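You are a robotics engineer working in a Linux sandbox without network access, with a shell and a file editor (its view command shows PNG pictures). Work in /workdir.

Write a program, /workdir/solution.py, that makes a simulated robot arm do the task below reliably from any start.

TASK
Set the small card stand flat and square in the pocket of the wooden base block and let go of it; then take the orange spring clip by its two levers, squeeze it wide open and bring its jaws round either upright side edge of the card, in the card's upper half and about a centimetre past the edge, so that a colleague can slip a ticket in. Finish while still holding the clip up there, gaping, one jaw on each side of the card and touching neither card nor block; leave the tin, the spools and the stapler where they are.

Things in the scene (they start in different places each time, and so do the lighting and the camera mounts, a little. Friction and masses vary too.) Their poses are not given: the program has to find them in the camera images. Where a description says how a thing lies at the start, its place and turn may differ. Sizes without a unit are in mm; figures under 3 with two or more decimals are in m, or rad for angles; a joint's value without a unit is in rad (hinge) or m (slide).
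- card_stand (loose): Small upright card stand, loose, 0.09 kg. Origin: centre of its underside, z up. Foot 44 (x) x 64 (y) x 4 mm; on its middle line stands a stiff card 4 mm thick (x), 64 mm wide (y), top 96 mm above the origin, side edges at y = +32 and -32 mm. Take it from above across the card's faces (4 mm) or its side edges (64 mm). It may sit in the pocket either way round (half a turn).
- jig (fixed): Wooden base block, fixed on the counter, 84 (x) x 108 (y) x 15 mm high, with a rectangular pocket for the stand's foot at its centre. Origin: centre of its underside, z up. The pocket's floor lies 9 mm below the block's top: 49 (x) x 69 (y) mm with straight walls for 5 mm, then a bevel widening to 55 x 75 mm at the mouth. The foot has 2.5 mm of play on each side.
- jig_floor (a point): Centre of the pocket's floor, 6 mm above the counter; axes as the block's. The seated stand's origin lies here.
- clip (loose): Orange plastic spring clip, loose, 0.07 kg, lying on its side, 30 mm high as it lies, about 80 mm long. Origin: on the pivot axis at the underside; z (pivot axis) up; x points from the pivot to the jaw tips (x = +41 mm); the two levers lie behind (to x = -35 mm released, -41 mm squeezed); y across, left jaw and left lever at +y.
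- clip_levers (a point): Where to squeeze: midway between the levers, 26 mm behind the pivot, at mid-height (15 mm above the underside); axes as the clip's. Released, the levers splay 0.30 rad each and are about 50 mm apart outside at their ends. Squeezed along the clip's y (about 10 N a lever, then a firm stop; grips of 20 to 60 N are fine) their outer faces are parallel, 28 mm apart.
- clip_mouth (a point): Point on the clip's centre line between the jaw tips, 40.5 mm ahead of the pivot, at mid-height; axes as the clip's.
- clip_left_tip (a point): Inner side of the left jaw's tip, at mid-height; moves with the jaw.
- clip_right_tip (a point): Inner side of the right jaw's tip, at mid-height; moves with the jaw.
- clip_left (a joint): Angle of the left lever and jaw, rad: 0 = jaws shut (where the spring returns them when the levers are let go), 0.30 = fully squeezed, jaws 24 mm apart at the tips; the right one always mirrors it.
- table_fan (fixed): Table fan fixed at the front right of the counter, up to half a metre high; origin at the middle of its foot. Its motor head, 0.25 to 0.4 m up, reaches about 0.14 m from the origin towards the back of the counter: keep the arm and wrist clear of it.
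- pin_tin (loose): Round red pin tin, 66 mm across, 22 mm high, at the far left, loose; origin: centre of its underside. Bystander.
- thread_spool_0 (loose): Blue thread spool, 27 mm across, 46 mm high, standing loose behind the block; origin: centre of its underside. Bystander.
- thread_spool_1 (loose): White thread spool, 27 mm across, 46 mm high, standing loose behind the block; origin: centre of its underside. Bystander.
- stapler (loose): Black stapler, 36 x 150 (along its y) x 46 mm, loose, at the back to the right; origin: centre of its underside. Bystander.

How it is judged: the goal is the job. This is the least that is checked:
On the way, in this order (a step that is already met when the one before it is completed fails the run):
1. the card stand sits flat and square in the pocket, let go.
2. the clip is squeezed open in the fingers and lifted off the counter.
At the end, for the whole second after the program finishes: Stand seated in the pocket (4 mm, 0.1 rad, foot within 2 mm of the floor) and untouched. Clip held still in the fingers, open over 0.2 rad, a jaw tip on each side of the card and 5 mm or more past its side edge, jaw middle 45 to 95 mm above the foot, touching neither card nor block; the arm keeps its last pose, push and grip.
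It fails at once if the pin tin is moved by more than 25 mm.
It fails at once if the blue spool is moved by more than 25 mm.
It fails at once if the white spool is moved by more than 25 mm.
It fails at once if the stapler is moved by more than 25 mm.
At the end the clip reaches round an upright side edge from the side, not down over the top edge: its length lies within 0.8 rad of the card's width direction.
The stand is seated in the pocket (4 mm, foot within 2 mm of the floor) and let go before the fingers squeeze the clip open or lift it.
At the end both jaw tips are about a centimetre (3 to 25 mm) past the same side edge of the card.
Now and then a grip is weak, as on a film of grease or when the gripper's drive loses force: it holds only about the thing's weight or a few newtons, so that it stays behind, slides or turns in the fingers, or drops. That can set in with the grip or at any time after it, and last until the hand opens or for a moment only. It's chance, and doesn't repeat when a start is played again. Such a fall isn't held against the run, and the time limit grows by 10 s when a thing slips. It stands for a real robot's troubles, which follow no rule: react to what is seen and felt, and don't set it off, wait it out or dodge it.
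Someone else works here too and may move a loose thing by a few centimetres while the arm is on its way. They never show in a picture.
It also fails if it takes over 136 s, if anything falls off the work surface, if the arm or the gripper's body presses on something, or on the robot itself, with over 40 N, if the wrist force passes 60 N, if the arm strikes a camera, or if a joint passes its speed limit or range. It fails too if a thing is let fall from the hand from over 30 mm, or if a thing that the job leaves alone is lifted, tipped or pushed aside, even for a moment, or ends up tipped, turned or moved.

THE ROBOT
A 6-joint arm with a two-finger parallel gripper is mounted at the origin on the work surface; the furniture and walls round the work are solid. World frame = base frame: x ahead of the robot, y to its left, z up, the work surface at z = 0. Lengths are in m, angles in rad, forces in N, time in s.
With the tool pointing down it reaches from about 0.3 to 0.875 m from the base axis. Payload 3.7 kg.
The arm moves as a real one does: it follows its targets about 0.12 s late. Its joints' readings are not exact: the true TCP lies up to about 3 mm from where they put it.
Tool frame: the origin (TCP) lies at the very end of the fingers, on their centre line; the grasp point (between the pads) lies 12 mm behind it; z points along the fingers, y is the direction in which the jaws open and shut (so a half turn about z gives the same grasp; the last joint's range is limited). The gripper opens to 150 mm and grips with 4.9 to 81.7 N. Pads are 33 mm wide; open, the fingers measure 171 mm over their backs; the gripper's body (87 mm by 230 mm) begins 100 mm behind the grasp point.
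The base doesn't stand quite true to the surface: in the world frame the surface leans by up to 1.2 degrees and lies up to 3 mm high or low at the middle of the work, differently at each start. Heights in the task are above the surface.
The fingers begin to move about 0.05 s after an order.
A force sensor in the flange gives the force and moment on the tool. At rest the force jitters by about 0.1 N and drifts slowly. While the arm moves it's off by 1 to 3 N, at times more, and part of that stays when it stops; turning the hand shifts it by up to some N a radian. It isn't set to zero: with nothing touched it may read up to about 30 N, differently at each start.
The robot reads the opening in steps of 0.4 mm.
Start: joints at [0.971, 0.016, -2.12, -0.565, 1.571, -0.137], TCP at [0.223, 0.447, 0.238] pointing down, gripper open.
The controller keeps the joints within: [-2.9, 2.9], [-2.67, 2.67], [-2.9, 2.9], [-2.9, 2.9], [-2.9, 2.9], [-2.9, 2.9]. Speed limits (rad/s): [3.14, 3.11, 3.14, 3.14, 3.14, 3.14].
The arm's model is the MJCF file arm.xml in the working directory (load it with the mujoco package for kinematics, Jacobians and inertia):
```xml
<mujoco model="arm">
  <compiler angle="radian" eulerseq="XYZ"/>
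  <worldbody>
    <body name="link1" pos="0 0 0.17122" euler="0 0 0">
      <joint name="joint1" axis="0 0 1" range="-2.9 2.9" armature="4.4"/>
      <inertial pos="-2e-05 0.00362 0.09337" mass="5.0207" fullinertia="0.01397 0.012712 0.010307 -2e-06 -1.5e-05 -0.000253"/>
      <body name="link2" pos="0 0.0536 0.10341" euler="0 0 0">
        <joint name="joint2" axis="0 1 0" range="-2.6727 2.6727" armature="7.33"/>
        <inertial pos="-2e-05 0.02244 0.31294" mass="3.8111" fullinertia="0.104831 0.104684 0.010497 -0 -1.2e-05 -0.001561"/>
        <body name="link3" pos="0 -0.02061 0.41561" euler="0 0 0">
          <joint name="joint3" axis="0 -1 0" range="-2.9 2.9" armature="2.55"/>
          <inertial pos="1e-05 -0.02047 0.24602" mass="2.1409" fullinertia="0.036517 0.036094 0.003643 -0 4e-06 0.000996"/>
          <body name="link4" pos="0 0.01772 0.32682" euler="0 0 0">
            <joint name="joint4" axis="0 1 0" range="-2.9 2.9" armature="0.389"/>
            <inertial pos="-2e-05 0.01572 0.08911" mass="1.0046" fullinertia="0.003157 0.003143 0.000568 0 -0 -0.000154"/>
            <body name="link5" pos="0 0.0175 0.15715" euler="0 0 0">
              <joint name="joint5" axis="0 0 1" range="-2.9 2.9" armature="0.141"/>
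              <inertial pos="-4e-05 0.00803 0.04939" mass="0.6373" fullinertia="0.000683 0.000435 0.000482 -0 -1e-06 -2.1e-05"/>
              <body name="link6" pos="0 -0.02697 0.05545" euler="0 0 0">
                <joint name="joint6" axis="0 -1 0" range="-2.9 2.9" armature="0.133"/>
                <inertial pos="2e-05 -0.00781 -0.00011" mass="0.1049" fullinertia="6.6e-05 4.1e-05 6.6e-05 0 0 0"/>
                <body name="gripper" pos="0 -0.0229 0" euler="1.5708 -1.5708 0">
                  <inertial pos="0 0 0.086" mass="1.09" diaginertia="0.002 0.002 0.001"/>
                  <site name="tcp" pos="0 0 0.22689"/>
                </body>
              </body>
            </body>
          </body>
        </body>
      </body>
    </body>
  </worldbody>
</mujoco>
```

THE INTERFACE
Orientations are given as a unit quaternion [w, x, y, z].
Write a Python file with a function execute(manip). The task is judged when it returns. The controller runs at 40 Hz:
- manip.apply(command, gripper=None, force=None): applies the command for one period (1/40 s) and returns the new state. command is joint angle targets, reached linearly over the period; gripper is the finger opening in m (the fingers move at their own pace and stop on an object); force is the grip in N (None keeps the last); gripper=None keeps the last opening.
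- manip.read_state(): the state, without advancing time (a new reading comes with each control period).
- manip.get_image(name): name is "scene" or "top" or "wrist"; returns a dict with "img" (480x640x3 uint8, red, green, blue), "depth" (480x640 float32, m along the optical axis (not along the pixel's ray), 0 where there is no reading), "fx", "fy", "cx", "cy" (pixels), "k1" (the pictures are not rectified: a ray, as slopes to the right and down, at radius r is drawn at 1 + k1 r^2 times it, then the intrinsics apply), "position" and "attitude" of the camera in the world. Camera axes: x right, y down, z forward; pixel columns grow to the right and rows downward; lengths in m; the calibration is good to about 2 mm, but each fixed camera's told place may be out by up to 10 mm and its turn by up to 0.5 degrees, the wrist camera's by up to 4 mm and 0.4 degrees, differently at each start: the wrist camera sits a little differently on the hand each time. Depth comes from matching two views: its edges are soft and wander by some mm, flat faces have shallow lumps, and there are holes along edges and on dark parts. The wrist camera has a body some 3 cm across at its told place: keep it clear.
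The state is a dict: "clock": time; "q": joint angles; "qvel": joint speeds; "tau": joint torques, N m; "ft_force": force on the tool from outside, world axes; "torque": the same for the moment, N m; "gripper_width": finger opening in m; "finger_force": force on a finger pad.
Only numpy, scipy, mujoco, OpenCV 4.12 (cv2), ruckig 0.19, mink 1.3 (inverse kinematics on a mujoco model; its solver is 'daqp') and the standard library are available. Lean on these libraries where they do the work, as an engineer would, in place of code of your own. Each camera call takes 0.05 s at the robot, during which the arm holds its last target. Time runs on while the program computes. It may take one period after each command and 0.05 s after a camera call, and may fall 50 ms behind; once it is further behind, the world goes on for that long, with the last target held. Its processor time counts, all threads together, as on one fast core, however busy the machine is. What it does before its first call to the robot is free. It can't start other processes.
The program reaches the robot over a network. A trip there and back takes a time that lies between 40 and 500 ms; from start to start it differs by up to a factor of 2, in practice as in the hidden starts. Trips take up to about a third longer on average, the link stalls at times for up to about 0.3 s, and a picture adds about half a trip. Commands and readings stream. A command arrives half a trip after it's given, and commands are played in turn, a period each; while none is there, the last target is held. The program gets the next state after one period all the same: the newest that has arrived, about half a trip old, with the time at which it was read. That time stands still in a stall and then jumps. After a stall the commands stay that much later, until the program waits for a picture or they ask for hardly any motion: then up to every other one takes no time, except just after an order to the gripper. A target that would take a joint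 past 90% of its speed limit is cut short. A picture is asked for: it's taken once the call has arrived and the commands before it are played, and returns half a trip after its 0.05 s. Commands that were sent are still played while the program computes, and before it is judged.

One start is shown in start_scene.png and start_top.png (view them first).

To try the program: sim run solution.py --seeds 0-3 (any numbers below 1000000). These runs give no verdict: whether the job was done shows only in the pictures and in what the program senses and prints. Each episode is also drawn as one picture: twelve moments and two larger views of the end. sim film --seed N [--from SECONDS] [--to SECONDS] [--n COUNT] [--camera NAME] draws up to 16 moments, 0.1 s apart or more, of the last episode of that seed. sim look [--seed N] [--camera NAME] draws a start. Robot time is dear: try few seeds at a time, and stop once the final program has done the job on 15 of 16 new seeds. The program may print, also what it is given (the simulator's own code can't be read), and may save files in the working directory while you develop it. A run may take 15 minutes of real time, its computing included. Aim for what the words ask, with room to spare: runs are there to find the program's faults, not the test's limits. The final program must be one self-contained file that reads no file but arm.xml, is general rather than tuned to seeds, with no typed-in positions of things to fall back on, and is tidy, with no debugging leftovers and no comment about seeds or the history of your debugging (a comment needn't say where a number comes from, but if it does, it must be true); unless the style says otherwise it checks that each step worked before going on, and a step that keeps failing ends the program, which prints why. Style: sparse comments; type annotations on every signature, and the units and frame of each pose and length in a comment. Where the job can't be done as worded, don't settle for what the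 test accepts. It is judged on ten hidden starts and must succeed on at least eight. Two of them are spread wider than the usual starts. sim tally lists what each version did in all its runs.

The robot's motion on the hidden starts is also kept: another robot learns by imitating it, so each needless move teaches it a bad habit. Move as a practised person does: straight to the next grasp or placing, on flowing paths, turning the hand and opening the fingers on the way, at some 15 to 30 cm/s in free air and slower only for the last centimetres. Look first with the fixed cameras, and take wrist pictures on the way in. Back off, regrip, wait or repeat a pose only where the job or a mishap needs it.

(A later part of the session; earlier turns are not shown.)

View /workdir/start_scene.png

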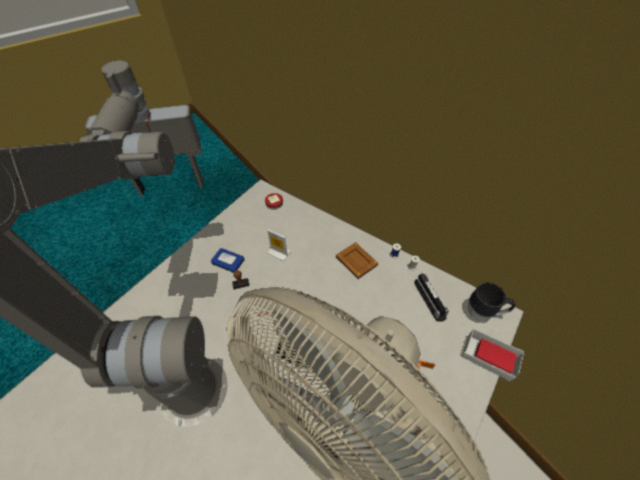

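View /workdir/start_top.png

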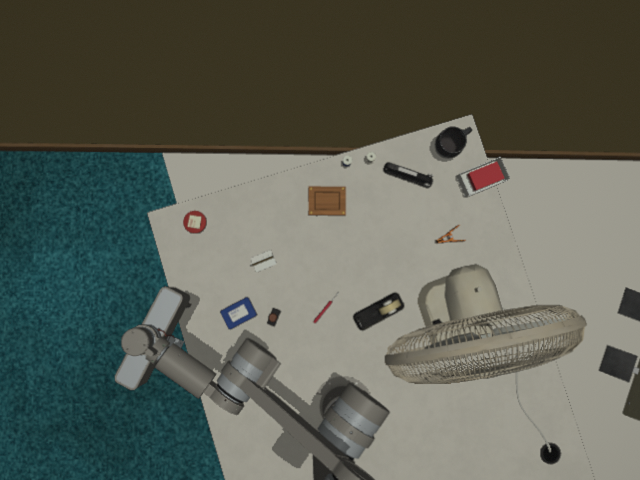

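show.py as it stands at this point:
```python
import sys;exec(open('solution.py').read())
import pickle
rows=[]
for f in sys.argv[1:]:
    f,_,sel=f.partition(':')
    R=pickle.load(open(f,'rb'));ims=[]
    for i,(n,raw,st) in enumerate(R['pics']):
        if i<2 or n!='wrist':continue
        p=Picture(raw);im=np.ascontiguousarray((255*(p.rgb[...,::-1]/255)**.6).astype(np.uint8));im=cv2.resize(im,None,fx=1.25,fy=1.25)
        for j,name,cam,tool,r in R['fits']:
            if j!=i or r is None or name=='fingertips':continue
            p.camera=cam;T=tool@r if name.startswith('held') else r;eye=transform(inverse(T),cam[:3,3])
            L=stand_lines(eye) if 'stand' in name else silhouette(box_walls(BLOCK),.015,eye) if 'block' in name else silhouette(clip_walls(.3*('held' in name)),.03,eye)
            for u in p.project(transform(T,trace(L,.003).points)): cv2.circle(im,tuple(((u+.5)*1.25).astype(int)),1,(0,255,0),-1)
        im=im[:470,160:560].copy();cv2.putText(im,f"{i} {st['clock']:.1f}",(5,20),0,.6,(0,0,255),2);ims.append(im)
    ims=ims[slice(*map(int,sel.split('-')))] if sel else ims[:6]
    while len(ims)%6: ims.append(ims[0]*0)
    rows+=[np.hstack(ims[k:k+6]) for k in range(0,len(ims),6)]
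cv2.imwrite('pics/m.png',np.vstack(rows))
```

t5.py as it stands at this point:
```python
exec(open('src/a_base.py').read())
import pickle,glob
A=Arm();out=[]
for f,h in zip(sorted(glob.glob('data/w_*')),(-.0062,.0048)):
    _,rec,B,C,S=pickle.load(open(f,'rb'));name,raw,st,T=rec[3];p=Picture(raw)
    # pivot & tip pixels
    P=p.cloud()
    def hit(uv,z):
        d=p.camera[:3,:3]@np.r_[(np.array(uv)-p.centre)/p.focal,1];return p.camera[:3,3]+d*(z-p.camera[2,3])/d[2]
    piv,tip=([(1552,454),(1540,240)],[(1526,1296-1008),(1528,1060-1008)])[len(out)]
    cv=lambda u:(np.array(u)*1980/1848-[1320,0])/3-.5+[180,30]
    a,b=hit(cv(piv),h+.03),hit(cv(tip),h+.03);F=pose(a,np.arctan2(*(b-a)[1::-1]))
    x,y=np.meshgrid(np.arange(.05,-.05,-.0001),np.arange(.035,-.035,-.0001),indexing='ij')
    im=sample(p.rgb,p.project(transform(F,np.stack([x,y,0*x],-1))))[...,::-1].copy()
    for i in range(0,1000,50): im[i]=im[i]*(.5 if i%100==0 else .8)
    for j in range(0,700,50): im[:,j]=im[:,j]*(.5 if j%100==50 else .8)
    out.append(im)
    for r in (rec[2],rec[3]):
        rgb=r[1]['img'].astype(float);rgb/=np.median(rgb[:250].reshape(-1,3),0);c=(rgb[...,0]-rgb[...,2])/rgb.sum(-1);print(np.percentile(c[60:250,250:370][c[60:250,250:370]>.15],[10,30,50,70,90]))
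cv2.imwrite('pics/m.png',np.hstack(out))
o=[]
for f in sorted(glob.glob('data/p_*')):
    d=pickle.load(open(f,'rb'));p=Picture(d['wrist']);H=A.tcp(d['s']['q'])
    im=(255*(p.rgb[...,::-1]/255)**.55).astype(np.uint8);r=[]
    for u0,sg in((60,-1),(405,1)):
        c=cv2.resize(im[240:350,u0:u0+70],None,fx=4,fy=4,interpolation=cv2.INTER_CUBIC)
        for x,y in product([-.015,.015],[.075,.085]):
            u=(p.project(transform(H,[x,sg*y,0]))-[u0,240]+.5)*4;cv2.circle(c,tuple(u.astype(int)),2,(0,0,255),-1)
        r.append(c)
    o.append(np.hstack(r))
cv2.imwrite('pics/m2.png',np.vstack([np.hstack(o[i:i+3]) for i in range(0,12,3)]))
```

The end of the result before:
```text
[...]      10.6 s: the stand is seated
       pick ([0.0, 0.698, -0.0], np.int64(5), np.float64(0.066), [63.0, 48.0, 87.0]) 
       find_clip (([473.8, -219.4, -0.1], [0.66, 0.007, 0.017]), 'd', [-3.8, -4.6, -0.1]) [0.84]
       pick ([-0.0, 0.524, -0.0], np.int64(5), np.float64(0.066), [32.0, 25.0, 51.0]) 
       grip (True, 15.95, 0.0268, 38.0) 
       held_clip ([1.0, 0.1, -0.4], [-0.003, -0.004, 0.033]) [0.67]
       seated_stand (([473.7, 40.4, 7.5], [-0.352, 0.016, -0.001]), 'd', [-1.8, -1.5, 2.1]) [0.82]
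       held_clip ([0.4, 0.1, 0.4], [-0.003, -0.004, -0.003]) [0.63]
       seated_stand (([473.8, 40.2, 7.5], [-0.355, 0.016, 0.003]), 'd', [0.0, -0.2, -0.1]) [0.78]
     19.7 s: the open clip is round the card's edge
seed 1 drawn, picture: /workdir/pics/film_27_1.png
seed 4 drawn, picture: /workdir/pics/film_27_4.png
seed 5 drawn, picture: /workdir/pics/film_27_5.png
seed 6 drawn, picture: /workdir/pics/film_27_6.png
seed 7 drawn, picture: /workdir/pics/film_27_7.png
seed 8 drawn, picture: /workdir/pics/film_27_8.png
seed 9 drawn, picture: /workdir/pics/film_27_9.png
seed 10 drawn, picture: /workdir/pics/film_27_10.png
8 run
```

```bash
cd /workdir; python show.py data/r_1799217145.584.pkl:2-8 data/r_1799217146.192.pkl data/r_1799217205.181.pkl data/r_1799217225.760.pkl data/r_1799217201.182.pkl; cat > prof.py <<'E'
import sys;exec(open('solution.py').read())
import pickle
A=Arm();im=np.full((260*len(sys.argv[1:]),1800,3),255,np.uint8)
for k,f in enumerate(sys.argv[1:]):
    L=pickle.load(open(f,'rb'))['log'];t,i=np.unique([l[2]['clock'] for l in L],return_index=True);S=[L[j][2] for j in i]
    p=np.array([A.tcp(s['q'])[:3,3] for s in S]);v=np.linalg.norm(np.gradient(p,t,axis=0),axis=1);F=np.array([s['ft_force'] for s in S])
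    for y,c in((v*600,(0,0,0)),(p[:,2]*1000,(255,0,0)),(np.array([s['gripper_width'] for s in S])*1500,(0,160,0)),(np.array([s['finger_force'] for s in S])*3,(200,0,200)),(np.linalg.norm(F-F[0],axis=1)*10,(0,0,255))):
        cv2.polylines(im,[np.c_[t*60,260*k+250-y].astype(np.int32)],False,c,1,cv2.LINE_AA)
    for s in range(30): cv2.putText(im,str(s),(s*60,260*k+259),0,.35,(0,0,0))
cv2.imwrite('pics/m2.png',im)
E
python prof.py data/r_1799217145.584.pkl data/r_1799216856.462.pkl data/r_1799217146.192.pkl data/r_1799217146.405.pkl
```

View /workdir/pics/m.png

View /workdir/pics/m2.png

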